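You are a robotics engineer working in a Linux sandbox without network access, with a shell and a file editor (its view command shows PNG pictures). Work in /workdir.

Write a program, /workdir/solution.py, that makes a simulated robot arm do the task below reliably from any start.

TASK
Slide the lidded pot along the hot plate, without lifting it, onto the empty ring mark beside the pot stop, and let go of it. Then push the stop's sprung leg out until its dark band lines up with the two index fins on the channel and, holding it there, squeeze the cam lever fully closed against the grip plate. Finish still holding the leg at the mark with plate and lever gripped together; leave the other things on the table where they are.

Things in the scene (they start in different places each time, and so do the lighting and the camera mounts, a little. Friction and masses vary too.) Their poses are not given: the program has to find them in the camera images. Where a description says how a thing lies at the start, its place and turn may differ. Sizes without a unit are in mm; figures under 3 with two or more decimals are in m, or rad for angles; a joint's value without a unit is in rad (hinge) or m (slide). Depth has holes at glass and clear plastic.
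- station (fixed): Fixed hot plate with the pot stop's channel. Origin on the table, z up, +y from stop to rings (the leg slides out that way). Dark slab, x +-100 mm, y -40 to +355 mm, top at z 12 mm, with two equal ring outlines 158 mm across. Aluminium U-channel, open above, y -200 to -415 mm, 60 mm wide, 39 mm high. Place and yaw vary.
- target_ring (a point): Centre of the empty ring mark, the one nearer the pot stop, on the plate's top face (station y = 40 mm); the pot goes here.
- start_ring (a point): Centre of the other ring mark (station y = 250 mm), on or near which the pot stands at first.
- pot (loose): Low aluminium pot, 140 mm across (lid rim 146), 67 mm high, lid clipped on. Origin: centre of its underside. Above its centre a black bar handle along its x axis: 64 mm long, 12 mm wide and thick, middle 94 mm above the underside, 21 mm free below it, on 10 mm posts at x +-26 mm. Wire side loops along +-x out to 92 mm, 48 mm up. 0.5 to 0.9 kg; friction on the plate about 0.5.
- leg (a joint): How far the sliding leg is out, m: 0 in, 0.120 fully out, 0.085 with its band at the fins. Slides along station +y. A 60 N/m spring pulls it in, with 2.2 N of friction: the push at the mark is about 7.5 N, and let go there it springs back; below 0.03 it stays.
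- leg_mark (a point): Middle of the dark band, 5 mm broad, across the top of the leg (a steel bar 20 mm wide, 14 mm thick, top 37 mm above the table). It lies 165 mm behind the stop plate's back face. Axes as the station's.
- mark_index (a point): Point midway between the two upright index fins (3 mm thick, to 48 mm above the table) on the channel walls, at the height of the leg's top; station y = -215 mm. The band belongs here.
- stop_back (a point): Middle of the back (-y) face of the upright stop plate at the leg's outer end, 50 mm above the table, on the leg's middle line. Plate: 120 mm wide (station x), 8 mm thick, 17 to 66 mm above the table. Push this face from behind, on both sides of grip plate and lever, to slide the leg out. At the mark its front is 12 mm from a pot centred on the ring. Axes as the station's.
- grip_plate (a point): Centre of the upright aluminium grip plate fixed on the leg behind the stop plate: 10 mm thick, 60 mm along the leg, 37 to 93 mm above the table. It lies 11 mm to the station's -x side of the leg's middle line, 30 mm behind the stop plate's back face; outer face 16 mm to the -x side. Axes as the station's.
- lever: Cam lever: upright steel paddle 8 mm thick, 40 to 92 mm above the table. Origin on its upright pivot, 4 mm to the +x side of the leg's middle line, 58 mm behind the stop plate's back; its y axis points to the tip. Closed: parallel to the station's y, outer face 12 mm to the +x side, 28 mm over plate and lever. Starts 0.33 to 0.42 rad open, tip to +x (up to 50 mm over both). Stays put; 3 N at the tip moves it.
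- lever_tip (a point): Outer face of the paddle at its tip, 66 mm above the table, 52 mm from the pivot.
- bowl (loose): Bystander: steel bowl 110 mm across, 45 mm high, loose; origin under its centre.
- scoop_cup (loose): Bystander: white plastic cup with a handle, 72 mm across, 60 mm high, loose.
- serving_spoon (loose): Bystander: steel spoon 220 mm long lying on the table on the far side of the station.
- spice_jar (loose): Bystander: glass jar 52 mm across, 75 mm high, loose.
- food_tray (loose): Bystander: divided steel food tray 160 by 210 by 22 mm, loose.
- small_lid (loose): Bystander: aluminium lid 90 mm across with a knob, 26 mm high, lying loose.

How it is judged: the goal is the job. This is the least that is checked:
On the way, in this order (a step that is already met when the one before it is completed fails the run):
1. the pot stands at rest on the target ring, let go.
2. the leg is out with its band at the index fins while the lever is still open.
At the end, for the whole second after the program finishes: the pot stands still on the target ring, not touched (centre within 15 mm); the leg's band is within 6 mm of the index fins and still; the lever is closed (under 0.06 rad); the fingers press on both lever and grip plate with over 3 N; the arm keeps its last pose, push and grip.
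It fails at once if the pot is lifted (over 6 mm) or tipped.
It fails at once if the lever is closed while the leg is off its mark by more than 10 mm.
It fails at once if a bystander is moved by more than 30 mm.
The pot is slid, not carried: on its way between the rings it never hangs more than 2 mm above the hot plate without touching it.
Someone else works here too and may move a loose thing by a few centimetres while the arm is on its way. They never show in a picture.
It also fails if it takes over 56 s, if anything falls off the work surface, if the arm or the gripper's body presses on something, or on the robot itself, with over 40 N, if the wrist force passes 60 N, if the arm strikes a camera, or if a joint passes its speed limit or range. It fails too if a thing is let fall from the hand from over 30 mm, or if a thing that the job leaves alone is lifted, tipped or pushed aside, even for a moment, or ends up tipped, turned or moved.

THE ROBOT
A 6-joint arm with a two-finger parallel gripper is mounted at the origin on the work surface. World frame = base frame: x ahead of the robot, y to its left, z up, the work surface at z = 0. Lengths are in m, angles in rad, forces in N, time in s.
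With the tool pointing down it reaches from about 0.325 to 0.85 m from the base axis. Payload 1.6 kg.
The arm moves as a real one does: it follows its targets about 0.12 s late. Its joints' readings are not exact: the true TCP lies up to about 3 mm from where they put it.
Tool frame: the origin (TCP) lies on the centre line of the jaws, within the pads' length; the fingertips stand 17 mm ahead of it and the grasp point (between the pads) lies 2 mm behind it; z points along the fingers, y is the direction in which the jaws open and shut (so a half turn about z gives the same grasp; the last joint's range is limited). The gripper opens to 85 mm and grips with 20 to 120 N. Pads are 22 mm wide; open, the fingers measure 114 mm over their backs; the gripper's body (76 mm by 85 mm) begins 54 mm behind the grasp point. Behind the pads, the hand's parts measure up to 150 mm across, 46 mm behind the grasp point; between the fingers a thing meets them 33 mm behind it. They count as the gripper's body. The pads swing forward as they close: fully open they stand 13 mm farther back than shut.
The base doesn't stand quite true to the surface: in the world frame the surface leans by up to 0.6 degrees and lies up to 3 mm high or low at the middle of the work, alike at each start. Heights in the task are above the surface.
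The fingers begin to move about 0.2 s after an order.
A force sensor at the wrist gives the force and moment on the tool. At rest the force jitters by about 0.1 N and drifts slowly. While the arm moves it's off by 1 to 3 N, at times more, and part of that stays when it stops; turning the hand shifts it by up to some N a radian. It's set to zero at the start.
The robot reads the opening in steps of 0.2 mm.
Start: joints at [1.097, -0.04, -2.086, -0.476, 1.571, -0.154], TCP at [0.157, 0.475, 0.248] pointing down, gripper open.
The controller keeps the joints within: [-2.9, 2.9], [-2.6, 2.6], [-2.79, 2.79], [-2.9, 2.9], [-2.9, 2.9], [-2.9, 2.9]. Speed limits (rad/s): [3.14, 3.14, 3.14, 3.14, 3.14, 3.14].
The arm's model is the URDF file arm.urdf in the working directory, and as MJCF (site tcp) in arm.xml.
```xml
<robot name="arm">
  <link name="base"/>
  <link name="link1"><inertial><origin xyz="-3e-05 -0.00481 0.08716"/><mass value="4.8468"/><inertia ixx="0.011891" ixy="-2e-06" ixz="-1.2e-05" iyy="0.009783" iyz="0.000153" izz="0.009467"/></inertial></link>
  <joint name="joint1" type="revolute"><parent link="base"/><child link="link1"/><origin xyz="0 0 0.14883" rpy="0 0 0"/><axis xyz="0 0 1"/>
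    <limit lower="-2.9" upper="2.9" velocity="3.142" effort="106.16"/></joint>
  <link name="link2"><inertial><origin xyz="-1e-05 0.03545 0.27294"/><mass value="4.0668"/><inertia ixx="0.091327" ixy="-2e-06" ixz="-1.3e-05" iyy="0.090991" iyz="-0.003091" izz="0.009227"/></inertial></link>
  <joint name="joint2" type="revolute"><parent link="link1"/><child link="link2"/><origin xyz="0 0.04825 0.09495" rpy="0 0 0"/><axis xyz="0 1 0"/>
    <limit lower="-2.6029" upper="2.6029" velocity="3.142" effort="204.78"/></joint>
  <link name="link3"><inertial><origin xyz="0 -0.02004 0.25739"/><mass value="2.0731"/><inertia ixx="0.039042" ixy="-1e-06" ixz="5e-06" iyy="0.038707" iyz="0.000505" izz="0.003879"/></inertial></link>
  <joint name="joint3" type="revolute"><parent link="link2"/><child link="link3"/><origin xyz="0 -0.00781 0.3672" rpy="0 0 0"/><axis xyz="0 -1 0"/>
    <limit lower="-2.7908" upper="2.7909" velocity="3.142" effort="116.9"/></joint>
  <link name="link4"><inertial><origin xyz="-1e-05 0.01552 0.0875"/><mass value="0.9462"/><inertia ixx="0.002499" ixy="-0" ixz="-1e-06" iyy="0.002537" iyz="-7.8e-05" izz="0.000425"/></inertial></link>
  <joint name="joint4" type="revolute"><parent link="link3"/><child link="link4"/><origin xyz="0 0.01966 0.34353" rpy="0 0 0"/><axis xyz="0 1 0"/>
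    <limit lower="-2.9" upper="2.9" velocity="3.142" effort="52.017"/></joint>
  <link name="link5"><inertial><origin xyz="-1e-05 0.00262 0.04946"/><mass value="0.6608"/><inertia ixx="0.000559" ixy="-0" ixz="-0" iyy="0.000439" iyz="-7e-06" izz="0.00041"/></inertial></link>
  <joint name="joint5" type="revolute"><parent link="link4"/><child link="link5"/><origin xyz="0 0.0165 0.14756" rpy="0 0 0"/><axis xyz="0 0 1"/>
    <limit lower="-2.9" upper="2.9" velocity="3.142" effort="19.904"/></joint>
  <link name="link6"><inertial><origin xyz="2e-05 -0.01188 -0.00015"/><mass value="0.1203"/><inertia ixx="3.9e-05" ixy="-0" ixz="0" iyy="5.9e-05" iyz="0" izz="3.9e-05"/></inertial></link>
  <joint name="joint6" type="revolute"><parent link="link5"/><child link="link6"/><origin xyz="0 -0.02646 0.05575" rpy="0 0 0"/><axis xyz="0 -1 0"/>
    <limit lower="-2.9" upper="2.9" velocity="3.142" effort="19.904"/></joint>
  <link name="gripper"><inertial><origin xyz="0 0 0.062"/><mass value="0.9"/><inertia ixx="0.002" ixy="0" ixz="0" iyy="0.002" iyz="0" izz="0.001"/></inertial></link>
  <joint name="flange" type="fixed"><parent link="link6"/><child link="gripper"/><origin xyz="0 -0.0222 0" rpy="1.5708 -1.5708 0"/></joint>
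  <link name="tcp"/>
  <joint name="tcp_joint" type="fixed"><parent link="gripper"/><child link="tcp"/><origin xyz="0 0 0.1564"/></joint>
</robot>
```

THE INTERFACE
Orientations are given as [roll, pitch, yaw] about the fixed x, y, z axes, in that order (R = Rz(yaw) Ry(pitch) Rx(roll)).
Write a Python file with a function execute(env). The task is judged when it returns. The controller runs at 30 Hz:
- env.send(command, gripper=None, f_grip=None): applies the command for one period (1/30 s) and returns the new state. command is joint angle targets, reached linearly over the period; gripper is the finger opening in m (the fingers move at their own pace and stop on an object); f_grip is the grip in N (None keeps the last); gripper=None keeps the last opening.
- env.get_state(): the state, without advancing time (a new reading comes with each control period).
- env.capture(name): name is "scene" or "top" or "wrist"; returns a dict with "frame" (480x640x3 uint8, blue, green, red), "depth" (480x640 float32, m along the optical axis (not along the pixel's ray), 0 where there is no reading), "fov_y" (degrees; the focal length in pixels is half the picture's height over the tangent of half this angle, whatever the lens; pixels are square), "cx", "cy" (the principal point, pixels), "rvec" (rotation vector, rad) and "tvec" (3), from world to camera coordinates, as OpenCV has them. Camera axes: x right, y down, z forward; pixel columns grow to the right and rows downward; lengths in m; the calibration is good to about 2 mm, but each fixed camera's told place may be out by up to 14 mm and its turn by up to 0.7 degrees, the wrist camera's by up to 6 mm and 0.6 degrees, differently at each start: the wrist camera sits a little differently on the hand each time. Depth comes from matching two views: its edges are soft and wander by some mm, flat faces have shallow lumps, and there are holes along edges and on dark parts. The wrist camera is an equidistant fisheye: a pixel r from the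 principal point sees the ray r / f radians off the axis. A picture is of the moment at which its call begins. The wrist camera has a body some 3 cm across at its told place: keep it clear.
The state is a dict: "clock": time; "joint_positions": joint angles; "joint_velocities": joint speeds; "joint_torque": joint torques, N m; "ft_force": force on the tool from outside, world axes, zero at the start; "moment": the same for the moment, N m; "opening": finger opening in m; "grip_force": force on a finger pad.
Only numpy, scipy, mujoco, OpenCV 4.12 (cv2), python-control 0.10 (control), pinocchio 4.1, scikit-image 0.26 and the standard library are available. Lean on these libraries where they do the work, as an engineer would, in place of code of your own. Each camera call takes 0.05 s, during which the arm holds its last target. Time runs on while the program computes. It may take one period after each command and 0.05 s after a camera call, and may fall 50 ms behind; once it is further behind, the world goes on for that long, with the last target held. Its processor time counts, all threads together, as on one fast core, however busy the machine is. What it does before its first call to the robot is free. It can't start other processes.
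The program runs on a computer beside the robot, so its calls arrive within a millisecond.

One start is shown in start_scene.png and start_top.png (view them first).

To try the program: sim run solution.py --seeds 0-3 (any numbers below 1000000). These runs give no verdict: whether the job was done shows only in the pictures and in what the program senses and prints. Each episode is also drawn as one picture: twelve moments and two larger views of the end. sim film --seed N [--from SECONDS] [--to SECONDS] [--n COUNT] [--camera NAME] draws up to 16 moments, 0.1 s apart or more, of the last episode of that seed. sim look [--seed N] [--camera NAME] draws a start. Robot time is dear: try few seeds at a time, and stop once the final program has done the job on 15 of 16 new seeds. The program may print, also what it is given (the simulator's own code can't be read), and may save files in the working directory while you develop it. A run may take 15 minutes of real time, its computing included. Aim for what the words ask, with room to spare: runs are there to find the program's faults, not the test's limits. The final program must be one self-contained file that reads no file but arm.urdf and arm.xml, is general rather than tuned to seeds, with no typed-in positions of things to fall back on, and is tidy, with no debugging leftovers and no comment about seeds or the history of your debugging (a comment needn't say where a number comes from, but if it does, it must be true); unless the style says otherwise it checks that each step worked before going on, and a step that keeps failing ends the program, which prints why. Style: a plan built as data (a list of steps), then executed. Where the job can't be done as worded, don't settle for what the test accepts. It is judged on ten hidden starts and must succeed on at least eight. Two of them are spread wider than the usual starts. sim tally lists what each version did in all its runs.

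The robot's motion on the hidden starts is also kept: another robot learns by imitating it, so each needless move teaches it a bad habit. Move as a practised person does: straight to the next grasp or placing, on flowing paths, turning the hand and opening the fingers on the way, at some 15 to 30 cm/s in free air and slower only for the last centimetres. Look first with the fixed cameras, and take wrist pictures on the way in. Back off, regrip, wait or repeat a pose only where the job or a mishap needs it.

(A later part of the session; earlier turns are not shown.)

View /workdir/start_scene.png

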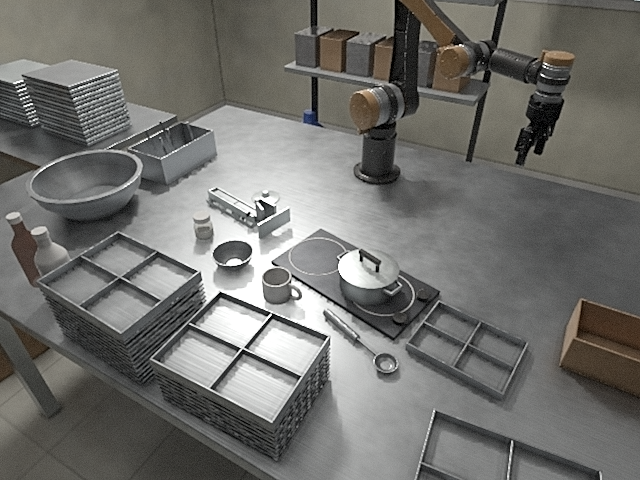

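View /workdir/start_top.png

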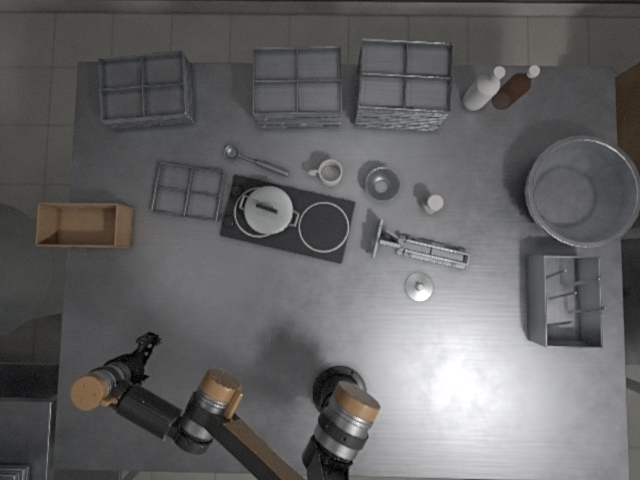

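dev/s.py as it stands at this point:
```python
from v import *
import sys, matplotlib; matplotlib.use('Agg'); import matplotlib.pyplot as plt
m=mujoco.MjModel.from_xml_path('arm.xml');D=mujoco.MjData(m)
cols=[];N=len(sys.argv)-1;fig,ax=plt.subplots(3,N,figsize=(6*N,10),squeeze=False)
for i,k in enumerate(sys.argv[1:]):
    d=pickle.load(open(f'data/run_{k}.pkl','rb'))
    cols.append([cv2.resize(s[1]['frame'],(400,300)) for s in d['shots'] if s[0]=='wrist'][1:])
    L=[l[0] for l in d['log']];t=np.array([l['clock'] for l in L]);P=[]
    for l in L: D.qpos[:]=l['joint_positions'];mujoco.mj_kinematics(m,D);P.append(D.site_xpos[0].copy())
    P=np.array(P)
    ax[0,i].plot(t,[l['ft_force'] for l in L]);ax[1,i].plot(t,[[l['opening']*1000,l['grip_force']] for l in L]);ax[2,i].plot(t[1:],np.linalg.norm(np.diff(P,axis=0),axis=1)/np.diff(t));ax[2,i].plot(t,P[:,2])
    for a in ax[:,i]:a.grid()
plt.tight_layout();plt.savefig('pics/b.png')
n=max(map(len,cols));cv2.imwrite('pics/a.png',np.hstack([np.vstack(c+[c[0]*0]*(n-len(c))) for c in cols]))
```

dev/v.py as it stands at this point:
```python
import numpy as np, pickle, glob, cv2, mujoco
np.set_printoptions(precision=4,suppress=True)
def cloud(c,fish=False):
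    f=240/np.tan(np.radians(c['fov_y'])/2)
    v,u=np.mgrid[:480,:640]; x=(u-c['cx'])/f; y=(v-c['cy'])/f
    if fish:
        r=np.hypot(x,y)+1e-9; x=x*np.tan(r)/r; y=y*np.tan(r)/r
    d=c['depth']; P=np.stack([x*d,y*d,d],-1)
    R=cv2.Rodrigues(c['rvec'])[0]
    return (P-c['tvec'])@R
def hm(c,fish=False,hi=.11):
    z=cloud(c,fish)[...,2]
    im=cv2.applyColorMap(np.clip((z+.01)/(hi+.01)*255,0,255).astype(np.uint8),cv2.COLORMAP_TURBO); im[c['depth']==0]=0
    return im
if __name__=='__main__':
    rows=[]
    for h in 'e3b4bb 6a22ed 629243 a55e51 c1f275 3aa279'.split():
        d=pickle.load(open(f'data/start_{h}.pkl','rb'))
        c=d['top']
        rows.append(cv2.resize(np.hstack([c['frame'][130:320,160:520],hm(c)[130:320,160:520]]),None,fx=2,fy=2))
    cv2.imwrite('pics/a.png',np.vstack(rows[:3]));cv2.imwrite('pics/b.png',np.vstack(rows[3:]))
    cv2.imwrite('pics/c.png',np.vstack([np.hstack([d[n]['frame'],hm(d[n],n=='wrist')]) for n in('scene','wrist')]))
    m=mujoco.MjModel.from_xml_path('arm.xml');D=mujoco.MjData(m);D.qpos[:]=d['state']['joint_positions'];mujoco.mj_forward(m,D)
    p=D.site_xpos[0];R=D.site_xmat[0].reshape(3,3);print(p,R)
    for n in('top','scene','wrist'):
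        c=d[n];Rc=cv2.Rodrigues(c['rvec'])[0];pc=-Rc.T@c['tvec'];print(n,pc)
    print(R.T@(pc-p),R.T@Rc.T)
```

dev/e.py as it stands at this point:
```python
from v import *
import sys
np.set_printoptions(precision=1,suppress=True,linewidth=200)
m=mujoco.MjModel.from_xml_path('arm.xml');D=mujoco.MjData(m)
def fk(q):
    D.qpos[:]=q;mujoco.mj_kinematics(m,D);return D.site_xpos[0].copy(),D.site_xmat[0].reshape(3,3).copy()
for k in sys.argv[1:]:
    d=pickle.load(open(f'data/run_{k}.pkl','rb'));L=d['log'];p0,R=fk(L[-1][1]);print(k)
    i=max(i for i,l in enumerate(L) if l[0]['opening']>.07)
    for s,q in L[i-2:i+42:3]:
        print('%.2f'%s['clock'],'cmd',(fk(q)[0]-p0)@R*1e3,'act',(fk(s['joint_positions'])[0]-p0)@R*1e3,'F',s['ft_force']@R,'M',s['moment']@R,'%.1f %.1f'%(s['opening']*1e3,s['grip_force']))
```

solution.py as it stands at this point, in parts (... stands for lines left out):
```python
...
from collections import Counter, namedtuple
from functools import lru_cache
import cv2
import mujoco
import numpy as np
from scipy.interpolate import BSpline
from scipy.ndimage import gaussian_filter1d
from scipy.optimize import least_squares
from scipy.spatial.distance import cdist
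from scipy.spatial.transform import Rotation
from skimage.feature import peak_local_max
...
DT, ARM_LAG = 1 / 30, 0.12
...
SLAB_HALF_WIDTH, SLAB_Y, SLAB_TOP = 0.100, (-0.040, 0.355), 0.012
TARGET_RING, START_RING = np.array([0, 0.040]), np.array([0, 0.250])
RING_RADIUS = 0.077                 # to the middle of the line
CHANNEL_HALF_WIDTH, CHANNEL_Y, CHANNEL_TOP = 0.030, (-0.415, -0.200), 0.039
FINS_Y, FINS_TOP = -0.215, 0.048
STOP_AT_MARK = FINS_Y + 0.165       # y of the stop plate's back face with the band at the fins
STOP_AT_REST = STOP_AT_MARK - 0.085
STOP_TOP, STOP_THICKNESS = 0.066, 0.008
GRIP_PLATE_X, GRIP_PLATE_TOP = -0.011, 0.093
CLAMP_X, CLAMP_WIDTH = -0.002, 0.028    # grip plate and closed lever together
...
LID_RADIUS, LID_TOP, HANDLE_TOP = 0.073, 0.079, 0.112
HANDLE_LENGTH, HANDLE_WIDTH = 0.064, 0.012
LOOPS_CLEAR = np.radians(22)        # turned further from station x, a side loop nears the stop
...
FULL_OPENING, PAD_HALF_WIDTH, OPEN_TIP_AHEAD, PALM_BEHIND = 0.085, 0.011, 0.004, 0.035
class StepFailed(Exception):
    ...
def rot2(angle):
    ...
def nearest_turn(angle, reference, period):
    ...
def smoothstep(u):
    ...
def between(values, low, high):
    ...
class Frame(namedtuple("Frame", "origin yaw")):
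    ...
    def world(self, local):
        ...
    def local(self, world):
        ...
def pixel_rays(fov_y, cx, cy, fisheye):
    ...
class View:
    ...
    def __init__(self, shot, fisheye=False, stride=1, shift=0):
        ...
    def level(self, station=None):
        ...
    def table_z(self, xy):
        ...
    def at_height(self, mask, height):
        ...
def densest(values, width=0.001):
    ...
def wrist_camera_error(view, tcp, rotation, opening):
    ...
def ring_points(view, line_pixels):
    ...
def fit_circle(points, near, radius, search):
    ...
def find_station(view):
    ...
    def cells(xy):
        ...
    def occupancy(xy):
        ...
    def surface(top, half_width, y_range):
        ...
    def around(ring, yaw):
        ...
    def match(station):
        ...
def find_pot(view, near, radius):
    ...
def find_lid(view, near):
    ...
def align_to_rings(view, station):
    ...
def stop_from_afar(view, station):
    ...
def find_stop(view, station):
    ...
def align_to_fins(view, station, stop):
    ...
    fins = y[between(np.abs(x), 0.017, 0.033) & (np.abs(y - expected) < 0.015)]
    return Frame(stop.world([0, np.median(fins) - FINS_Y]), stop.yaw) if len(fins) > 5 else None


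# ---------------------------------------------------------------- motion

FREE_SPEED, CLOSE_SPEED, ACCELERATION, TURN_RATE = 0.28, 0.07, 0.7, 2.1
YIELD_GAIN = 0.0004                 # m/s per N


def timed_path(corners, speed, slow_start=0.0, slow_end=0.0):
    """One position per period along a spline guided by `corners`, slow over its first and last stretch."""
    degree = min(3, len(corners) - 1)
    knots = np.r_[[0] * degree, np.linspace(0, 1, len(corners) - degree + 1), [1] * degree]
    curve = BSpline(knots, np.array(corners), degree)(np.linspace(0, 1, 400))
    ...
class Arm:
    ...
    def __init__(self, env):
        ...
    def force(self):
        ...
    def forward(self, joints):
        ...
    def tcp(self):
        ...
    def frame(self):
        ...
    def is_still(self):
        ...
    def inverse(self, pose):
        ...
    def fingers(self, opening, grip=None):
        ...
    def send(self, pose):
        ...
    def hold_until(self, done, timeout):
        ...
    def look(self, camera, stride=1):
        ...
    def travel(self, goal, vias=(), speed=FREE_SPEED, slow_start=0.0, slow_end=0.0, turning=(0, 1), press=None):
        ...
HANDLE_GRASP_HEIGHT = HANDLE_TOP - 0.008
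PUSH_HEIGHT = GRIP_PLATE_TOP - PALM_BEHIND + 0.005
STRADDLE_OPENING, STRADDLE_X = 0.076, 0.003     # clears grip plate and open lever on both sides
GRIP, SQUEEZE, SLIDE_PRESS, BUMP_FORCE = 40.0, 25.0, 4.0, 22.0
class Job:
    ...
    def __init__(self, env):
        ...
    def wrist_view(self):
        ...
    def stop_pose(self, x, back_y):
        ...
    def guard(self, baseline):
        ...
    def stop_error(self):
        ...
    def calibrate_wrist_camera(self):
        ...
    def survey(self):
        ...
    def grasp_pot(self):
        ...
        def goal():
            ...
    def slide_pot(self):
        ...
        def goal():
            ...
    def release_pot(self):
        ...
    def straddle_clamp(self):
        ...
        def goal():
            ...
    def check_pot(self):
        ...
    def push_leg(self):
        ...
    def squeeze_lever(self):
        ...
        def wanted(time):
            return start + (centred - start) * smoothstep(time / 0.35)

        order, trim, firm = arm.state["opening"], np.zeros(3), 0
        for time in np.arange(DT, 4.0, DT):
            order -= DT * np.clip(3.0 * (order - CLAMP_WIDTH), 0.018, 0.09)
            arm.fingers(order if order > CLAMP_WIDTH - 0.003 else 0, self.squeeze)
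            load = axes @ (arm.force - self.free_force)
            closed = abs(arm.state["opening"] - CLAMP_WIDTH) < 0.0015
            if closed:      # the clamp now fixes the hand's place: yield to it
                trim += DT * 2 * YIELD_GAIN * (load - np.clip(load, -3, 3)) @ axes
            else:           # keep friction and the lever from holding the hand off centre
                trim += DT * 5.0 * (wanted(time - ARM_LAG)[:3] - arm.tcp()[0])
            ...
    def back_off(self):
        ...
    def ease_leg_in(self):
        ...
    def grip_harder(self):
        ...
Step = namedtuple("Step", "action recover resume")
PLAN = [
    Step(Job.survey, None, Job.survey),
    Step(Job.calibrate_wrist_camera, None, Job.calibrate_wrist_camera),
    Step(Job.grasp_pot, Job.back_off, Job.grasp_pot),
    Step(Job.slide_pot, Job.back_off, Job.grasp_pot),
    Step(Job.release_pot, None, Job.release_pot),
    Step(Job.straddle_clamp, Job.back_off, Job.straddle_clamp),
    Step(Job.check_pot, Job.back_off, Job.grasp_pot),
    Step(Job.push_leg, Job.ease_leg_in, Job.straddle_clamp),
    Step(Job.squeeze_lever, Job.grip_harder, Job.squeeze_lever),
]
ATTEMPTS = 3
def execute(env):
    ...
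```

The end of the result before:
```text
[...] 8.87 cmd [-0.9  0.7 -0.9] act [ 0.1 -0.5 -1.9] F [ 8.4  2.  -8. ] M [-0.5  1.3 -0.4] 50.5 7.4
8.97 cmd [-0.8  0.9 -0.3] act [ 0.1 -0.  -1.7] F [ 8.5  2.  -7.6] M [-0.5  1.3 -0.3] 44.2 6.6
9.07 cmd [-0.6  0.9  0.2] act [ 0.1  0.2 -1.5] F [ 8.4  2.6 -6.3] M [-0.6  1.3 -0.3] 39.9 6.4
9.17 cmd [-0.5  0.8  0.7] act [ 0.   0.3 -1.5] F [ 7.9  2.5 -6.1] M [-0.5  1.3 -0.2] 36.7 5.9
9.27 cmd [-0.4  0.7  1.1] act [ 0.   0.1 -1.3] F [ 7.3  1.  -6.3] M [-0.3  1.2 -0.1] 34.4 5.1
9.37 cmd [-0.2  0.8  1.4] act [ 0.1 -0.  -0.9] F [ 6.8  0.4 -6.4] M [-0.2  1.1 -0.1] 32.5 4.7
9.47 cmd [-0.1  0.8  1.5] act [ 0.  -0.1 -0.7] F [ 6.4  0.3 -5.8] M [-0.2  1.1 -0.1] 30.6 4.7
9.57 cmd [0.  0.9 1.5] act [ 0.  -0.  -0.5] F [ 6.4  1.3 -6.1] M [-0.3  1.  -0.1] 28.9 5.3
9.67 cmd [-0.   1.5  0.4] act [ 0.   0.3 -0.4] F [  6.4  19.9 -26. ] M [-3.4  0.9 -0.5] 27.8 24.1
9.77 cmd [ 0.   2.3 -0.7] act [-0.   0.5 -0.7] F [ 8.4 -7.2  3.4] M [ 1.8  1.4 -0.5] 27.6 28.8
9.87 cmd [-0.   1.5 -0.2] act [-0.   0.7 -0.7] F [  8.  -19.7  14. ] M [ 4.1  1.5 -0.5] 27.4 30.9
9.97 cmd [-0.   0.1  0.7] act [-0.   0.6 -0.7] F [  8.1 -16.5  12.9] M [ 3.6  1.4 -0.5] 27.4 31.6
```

```bash
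cd /workdir; python3 - <<'E'
s=open('solution.py').read()
s=s.replace("DT * 2 * YIELD_GAIN * (load","DT * CLAMPED_YIELD_GAIN * (load").replace("DT * 5.0 * (wanted","DT * CENTRING_GAIN * (wanted")
s=s.replace("YIELD_GAIN = 0.0004                 # m/s per N\n","YIELD_GAIN, CLAMPED_YIELD_GAIN = 0.0004, 0.00018    # m/s per N\nCENTRING_GAIN = 4.0                                 # m/s per m\n")
open('solution.py','w').write(s)
E
grep -n GAIN solution.py; grep -B5 -A5 None dev/out; python3 dev/s.py 4465 5510 4942; sim film --seed 4 --from 5 --to 10 --n 16 --camera wrist
```

View /workdir/pics/a.png

View /workdir/pics/film_20_4.png

```text
312:YIELD_GAIN, CLAMPED_YIELD_GAIN = 0.0004, 0.00018    # m/s per N
313:CENTRING_GAIN = 4.0                                 # m/s per m
435:                rise += DT * np.clip(YIELD_GAIN * (self.force[2] - press), -0.006, 0.006)
633:                trim += DT * CLAMPED_YIELD_GAIN * (load - np.clip(load, -3, 3)) @ axes
635:                trim += DT * CENTRING_GAIN * (wanted(time - ARM_LAG)[:3] - arm.tcp()[0])
  printed:
      . find_station Frame(origin=([0.5344, 0.0159]), yaw=(-0.2206591242396493))
      . find_pot Frame(origin=([0.5643, 0.2017]), yaw=(1.2875530335083674))
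      . stop_from_afar -0.11116291561081398
      . wrist_camera_error [0.001  0.0008 0.0009]
      . find_pot None
      . find_lid [0.5717 0.1975]
      . align_to_rings Frame(origin=([0.5418, 0.011 ]), yaw=(-0.2206591242396493))
      . find_pot Frame(origin=([0.5712, 0.1986]), yaw=(1.3402307643036573))
      . align_to_rings Frame(origin=([0.5404, 0.0116]), yaw=(-0.2206591242396493))
      . find_lid [0.5664 0.169 ]
picture: /workdir/pics/part_0_4.png
```

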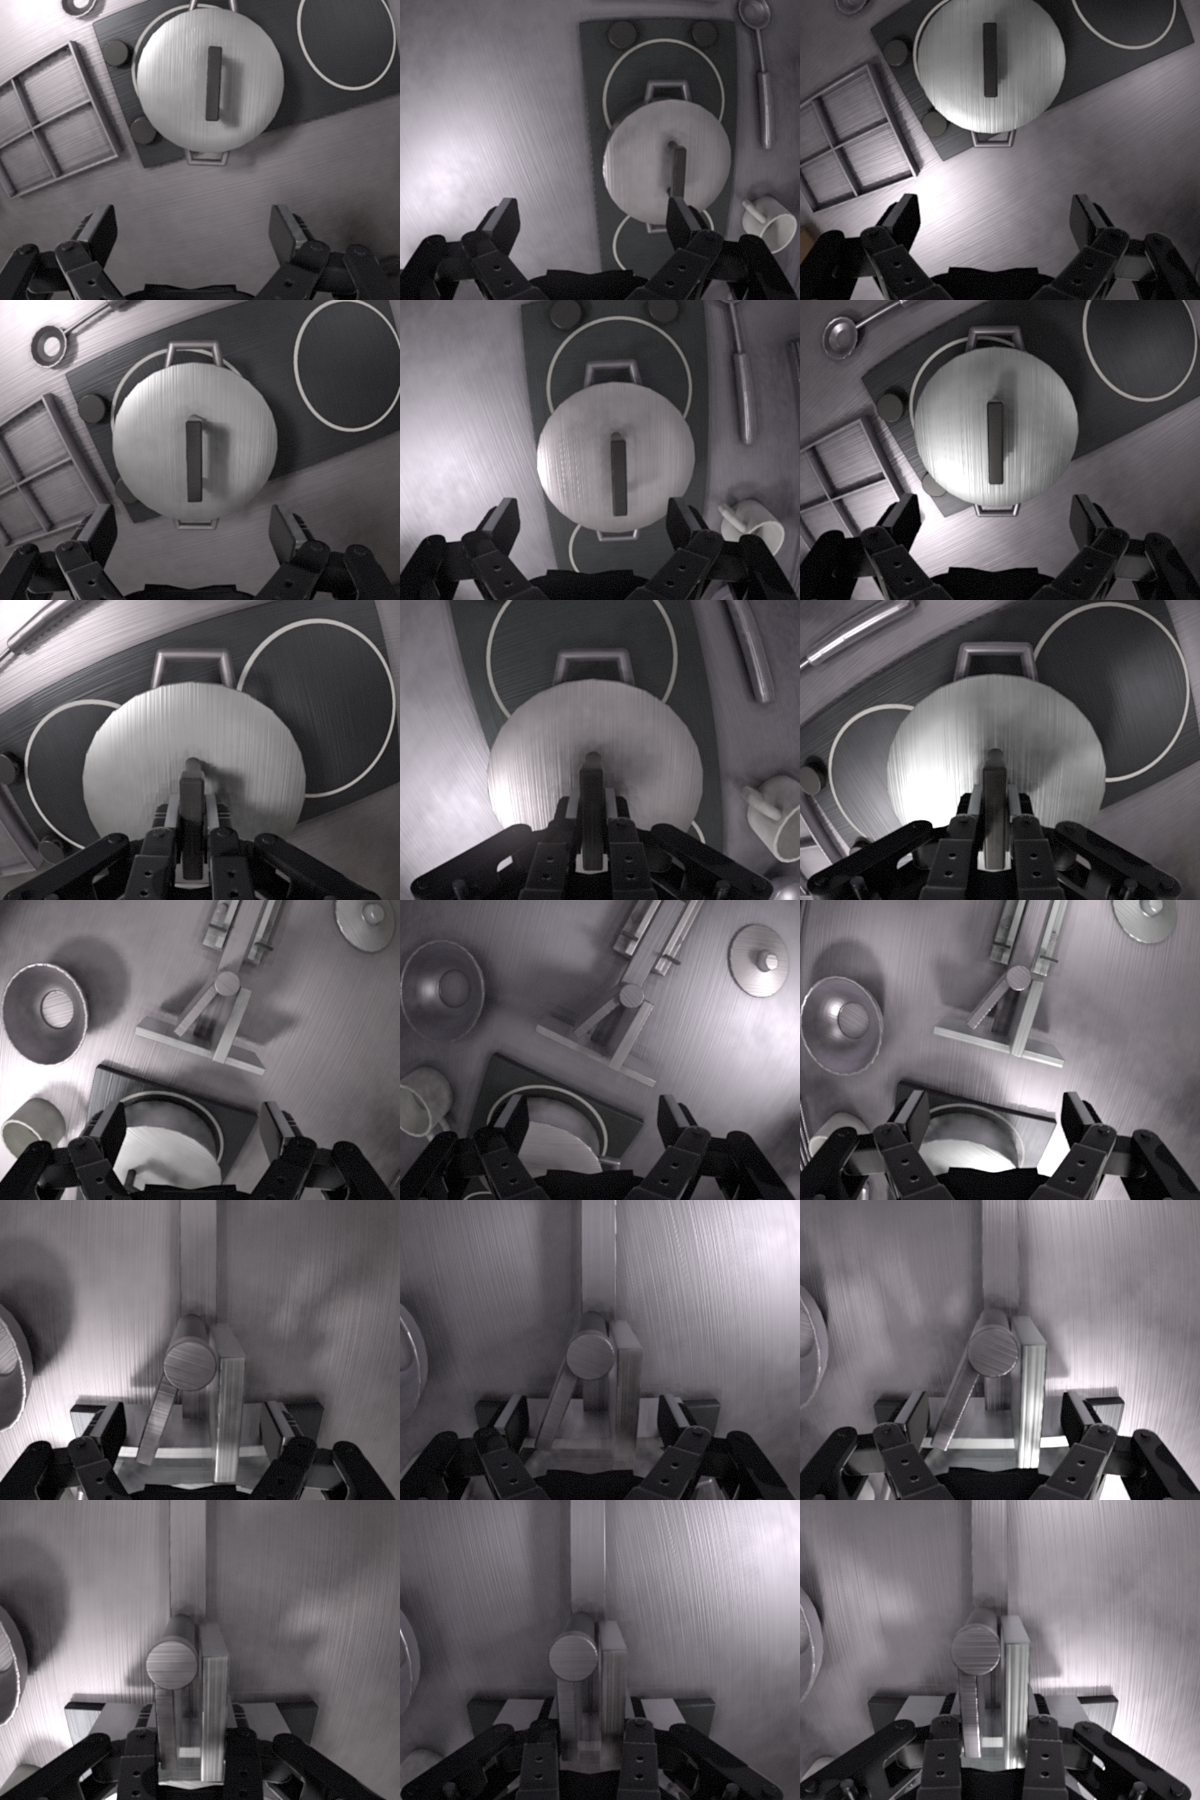

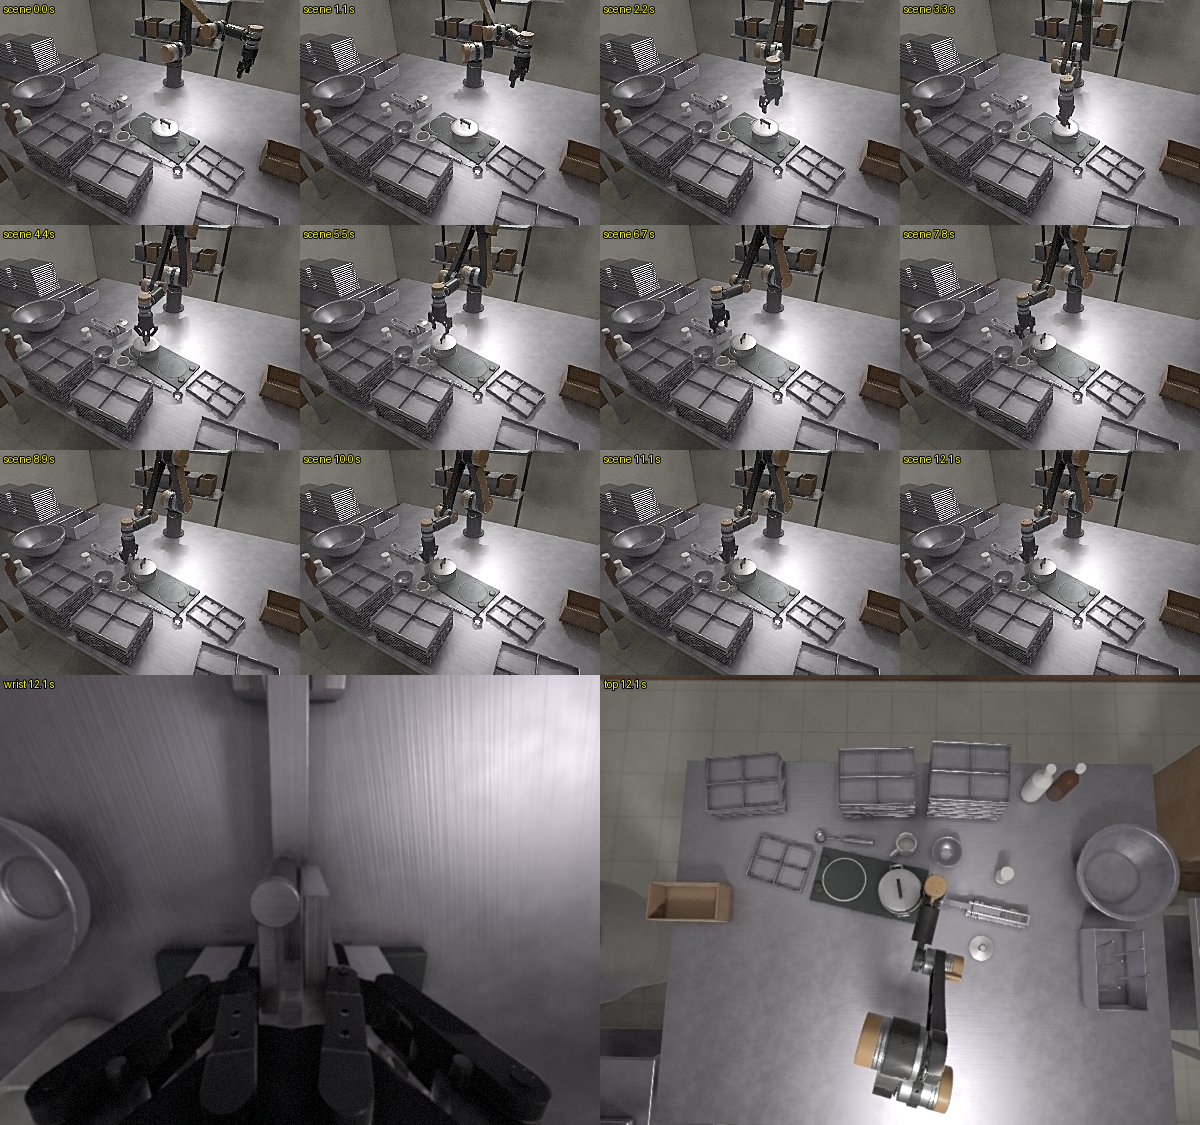

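```bash
cd /workdir; cat > dev/inj.py <<'E'

_fp=find_pot;_c=[0,0]
def find_pot(*a):
    r=_fp(*a);_c[0]+=1
    return Frame(r.origin+[.01,.04],r.yaw+.3) if r and _c[0]<=2 else r
_sl=Job.release_pot
def release_pot(self):
    if not _c[1]:
        _c[1]=1;g=self.arm.pose+[0,.022,0,0]
        for _ in self.arm.travel(lambda:g):pass
    _sl(self)
PLAN[4]=Step(release_pot,None,release_pot)
E
cat solution.py dev/inj.py dev/wrap.py > dev/run.py; sim run dev/run.py --seeds 6-7 | tee dev/out; python3 dev/s.py $(awk '/ log /{print $2}' dev/out)
```

View /workdir/pics/b.png

```text
seed 6: ran (18.7 s)
  peaks (forces smoothed over 0.04 s; joint_speed as a share of its limit): {'wrist_N': 15.91, 'joint_speed': 0.51}
  printed:
      . find_station Frame(origin=([ 0.4722, -0.0985]), yaw=(-0.06377398797105346))
      . find_pot Frame(origin=([0.512 , 0.1871]), yaw=(3.4181953348762453))
      . stop_from_afar -0.11254703158835243
      . wrist_camera_error [-0.0003  0.0024 -0.0072]
      . find_pot Frame(origin=([0.5181, 0.188 ]), yaw=(3.39869310309917))
      . align_to_rings Frame(origin=([ 0.4764, -0.0963]), yaw=(-0.06377398797105346))
      . find_pot Frame(origin=([0.5085, 0.1478]), yaw=(3.1106777692295493))
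      . align_to_rings Frame(origin=([ 0.4751, -0.0962]), yaw=(-0.06377398797105346))
      . find_lid [0.4946 0.0597]
      . find_stop Frame(origin=([ 0.4673, -0.2119]), yaw=(-0.06465668157244119))
      . align_to_fins Frame(origin=([ 0.4748, -0.0957]), yaw=(-0.06465668157244119))
      . find_pot Frame(origin=([ 0.4745, -0.0339]), yaw=(-3.129104478933048))
    check_pot failed: the pot stands 24.7 mm from the ring's centre
      . find_pot Frame(origin=([ 0.4773, -0.0327]), yaw=(3.102625204660434))
      . align_to_rings Frame(origin=([ 0.474 , -0.0963]), yaw=(-0.06465668157244119))
      . find_pot Frame(origin=([ 0.4778, -0.0338]), yaw=(3.1142430679797144))
      . align_to_rings Frame(origin=([ 0.4743, -0.0965]), yaw=(-0.06465668157244119))
      . find_lid [ 0.4772 -0.0338]
      . find_stop Frame(origin=([ 0.4672, -0.2118]), yaw=(-0.06288293215123507))
      . align_to_fins Frame(origin=([ 0.4745, -0.0954]), yaw=(-0.06288293215123507))
      . find_pot Frame(origin=([ 0.4735, -0.0566]), yaw=(3.0850632913721356))
    the pot stands 2.3 mm from the ring's centre
      . find_stop Frame(origin=([ 0.4707, -0.1464]), yaw=(-0.060565414036692904))
      . find_stop Frame(origin=([ 0.4699, -0.145 ]), yaw=(-0.06076687954855022))
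    the fingers hold 27.4 mm with 26 N (side load +8 N); the band is +0.2 mm from the fins
    done: holding the leg at its mark with the lever closed
    log 2288
seed 7: ran (18.8 s)
  peaks (forces smoothed over 0.04 s; joint_speed as a share of its limit): {'wrist_N': 20.65, 'joint_speed': 0.46}
  printed:
      . find_station Frame(origin=([ 0.4852, -0.1039]), yaw=(-0.1343803131253557))
      . find_pot Frame(origin=([0.5213, 0.1756]), yaw=(2.0650218966364493))
      . stop_from_afar -0.111652236741694
      . wrist_camera_error [-0.     -0.0011 -0.0053]
      . find_pot Frame(origin=([0.5273, 0.179 ]), yaw=(2.0422068026080984))
      . align_to_rings None
      . find_pot Frame(origin=([0.5164, 0.1381]), yaw=(1.7435540045794333))
      . align_to_rings Frame(origin=([ 0.4852, -0.1035]), yaw=(-0.1343803131253557))
      . find_lid [0.5062 0.0556]
      . find_stop Frame(origin=([ 0.4682, -0.2149]), yaw=(-0.13574791429481334))
      . align_to_fins Frame(origin=([ 0.4835, -0.1027]), yaw=(-0.13574791429481334))
      . find_pot Frame(origin=([ 0.4886, -0.0417]), yaw=(2.653851798555434))
    check_pot failed: the pot stands 22.6 mm from the ring's centre
      . find_pot Frame(origin=([ 0.4905, -0.041 ]), yaw=(2.6217224068904192))
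      . align_to_rings Frame(origin=([ 0.4822, -0.1043]), yaw=(-0.13574791429481334))
      . find_pot Frame(origin=([ 0.4909, -0.0419]), yaw=(2.625562115933107))
      . align_to_rings Frame(origin=([ 0.4835, -0.1042]), yaw=(-0.13574791429481334))
      . find_lid [ 0.4899 -0.0415]
      . find_stop Frame(origin=([ 0.4683, -0.215 ]), yaw=(-0.13429635001167767))
      . align_to_fins Frame(origin=([ 0.4834, -0.1029]), yaw=(-0.13429635001167767))
      . find_pot Frame(origin=([ 0.4871, -0.0637]), yaw=(2.6337933061351437))
    the pot stands 3.5 mm from the ring's centre
      . find_stop Frame(origin=([ 0.4767, -0.1537]), yaw=(-0.13384392559253233))
      . find_stop Frame(origin=([ 0.4758, -0.1519]), yaw=(-0.12962867366906974))
    the fingers hold 27.4 mm with 28 N (side load +8 N); the band is +0.4 mm from the fins
    done: holding the leg at its mark with the lever closed
    log 4242
seed 6 drawn, picture: /workdir/pics/film_22_6.png
seed 7 drawn, picture: /workdir/pics/film_22_7.png
2 run
```

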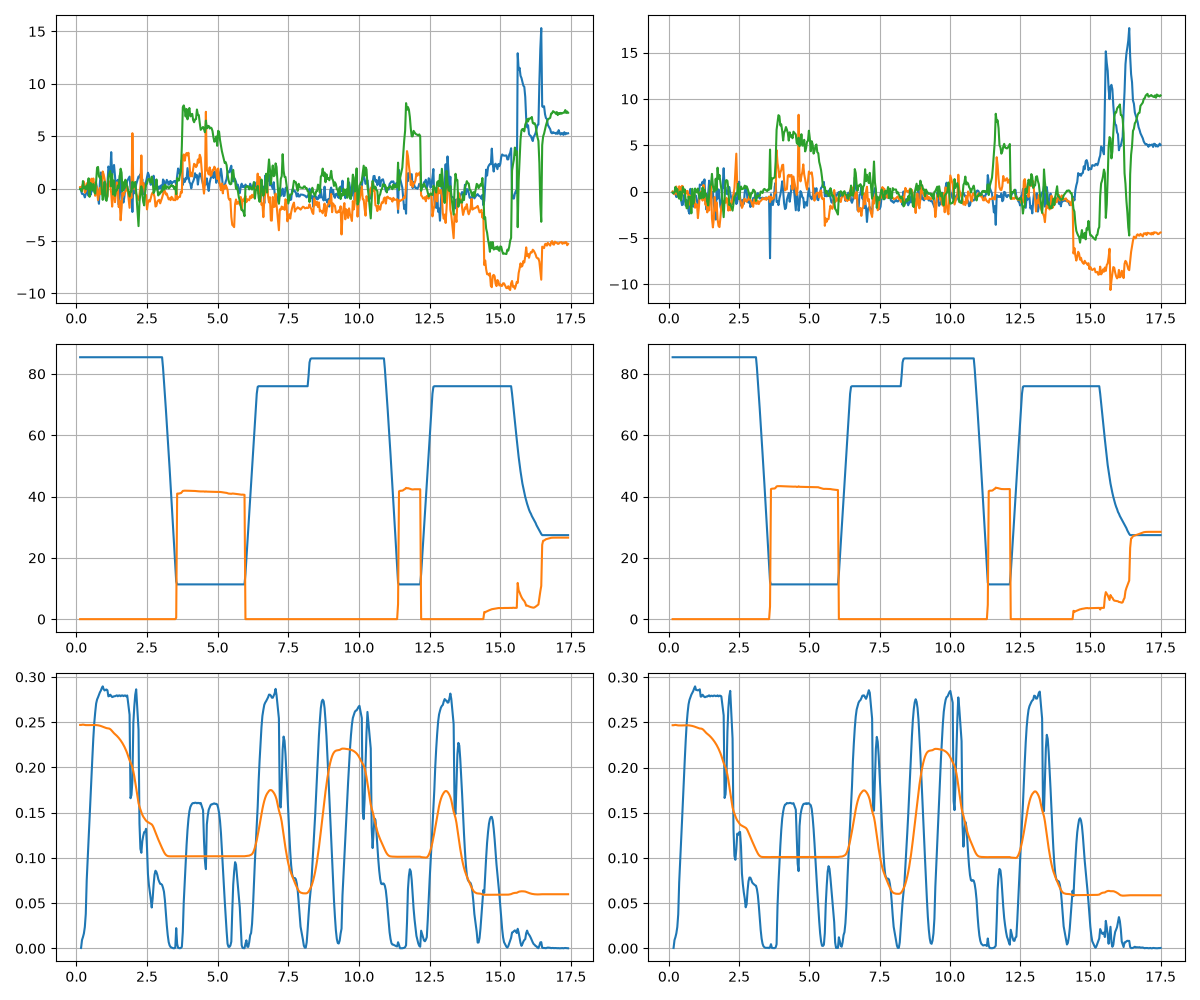

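```bash
cd /workdir; cat > dev/t3.py <<'E'
import sys;sys.path.insert(0,'.')
from v import *
from solution import *
import matplotlib; matplotlib.use('Agg'); import matplotlib.pyplot as plt
m=mujoco.MjModel.from_xml_path('arm.xml');D=mujoco.MjData(m)
fig,ax=plt.subplots(2,2,figsize=(16,13))
for i,k in enumerate(['2288','4942']):
  d=pickle.load(open(f'data/run_{k}.pkl','rb'));W=[s for s in d['shots'] if s[0]=='wrist']
  for j,s in enumerate((W[0],W[-2],W[-1])):
    D.qpos[:]=s[2]['joint_positions'];mujoco.mj_forward(m,D);R=D.site_xmat[0].reshape(3,3);p=D.site_xpos[0]
    v=View(s[1],True)
    if j==0: e=wrist_camera_error(v,p,R,.0854);continue
    T=((v.points-p)@R-e)*1e3;o=abs(T[...,0])<40
    a=ax[i,j-1];a.scatter(T[o,1],-T[o,2],c=T[o,0],s=.5,cmap='turbo');a.set_xlim(-65,65);a.set_ylim(-35,75);a.grid()
plt.tight_layout();plt.savefig('pics/a.png',dpi=90)
E
python3 dev/t3.py
```

View /workdir/pics/a.png

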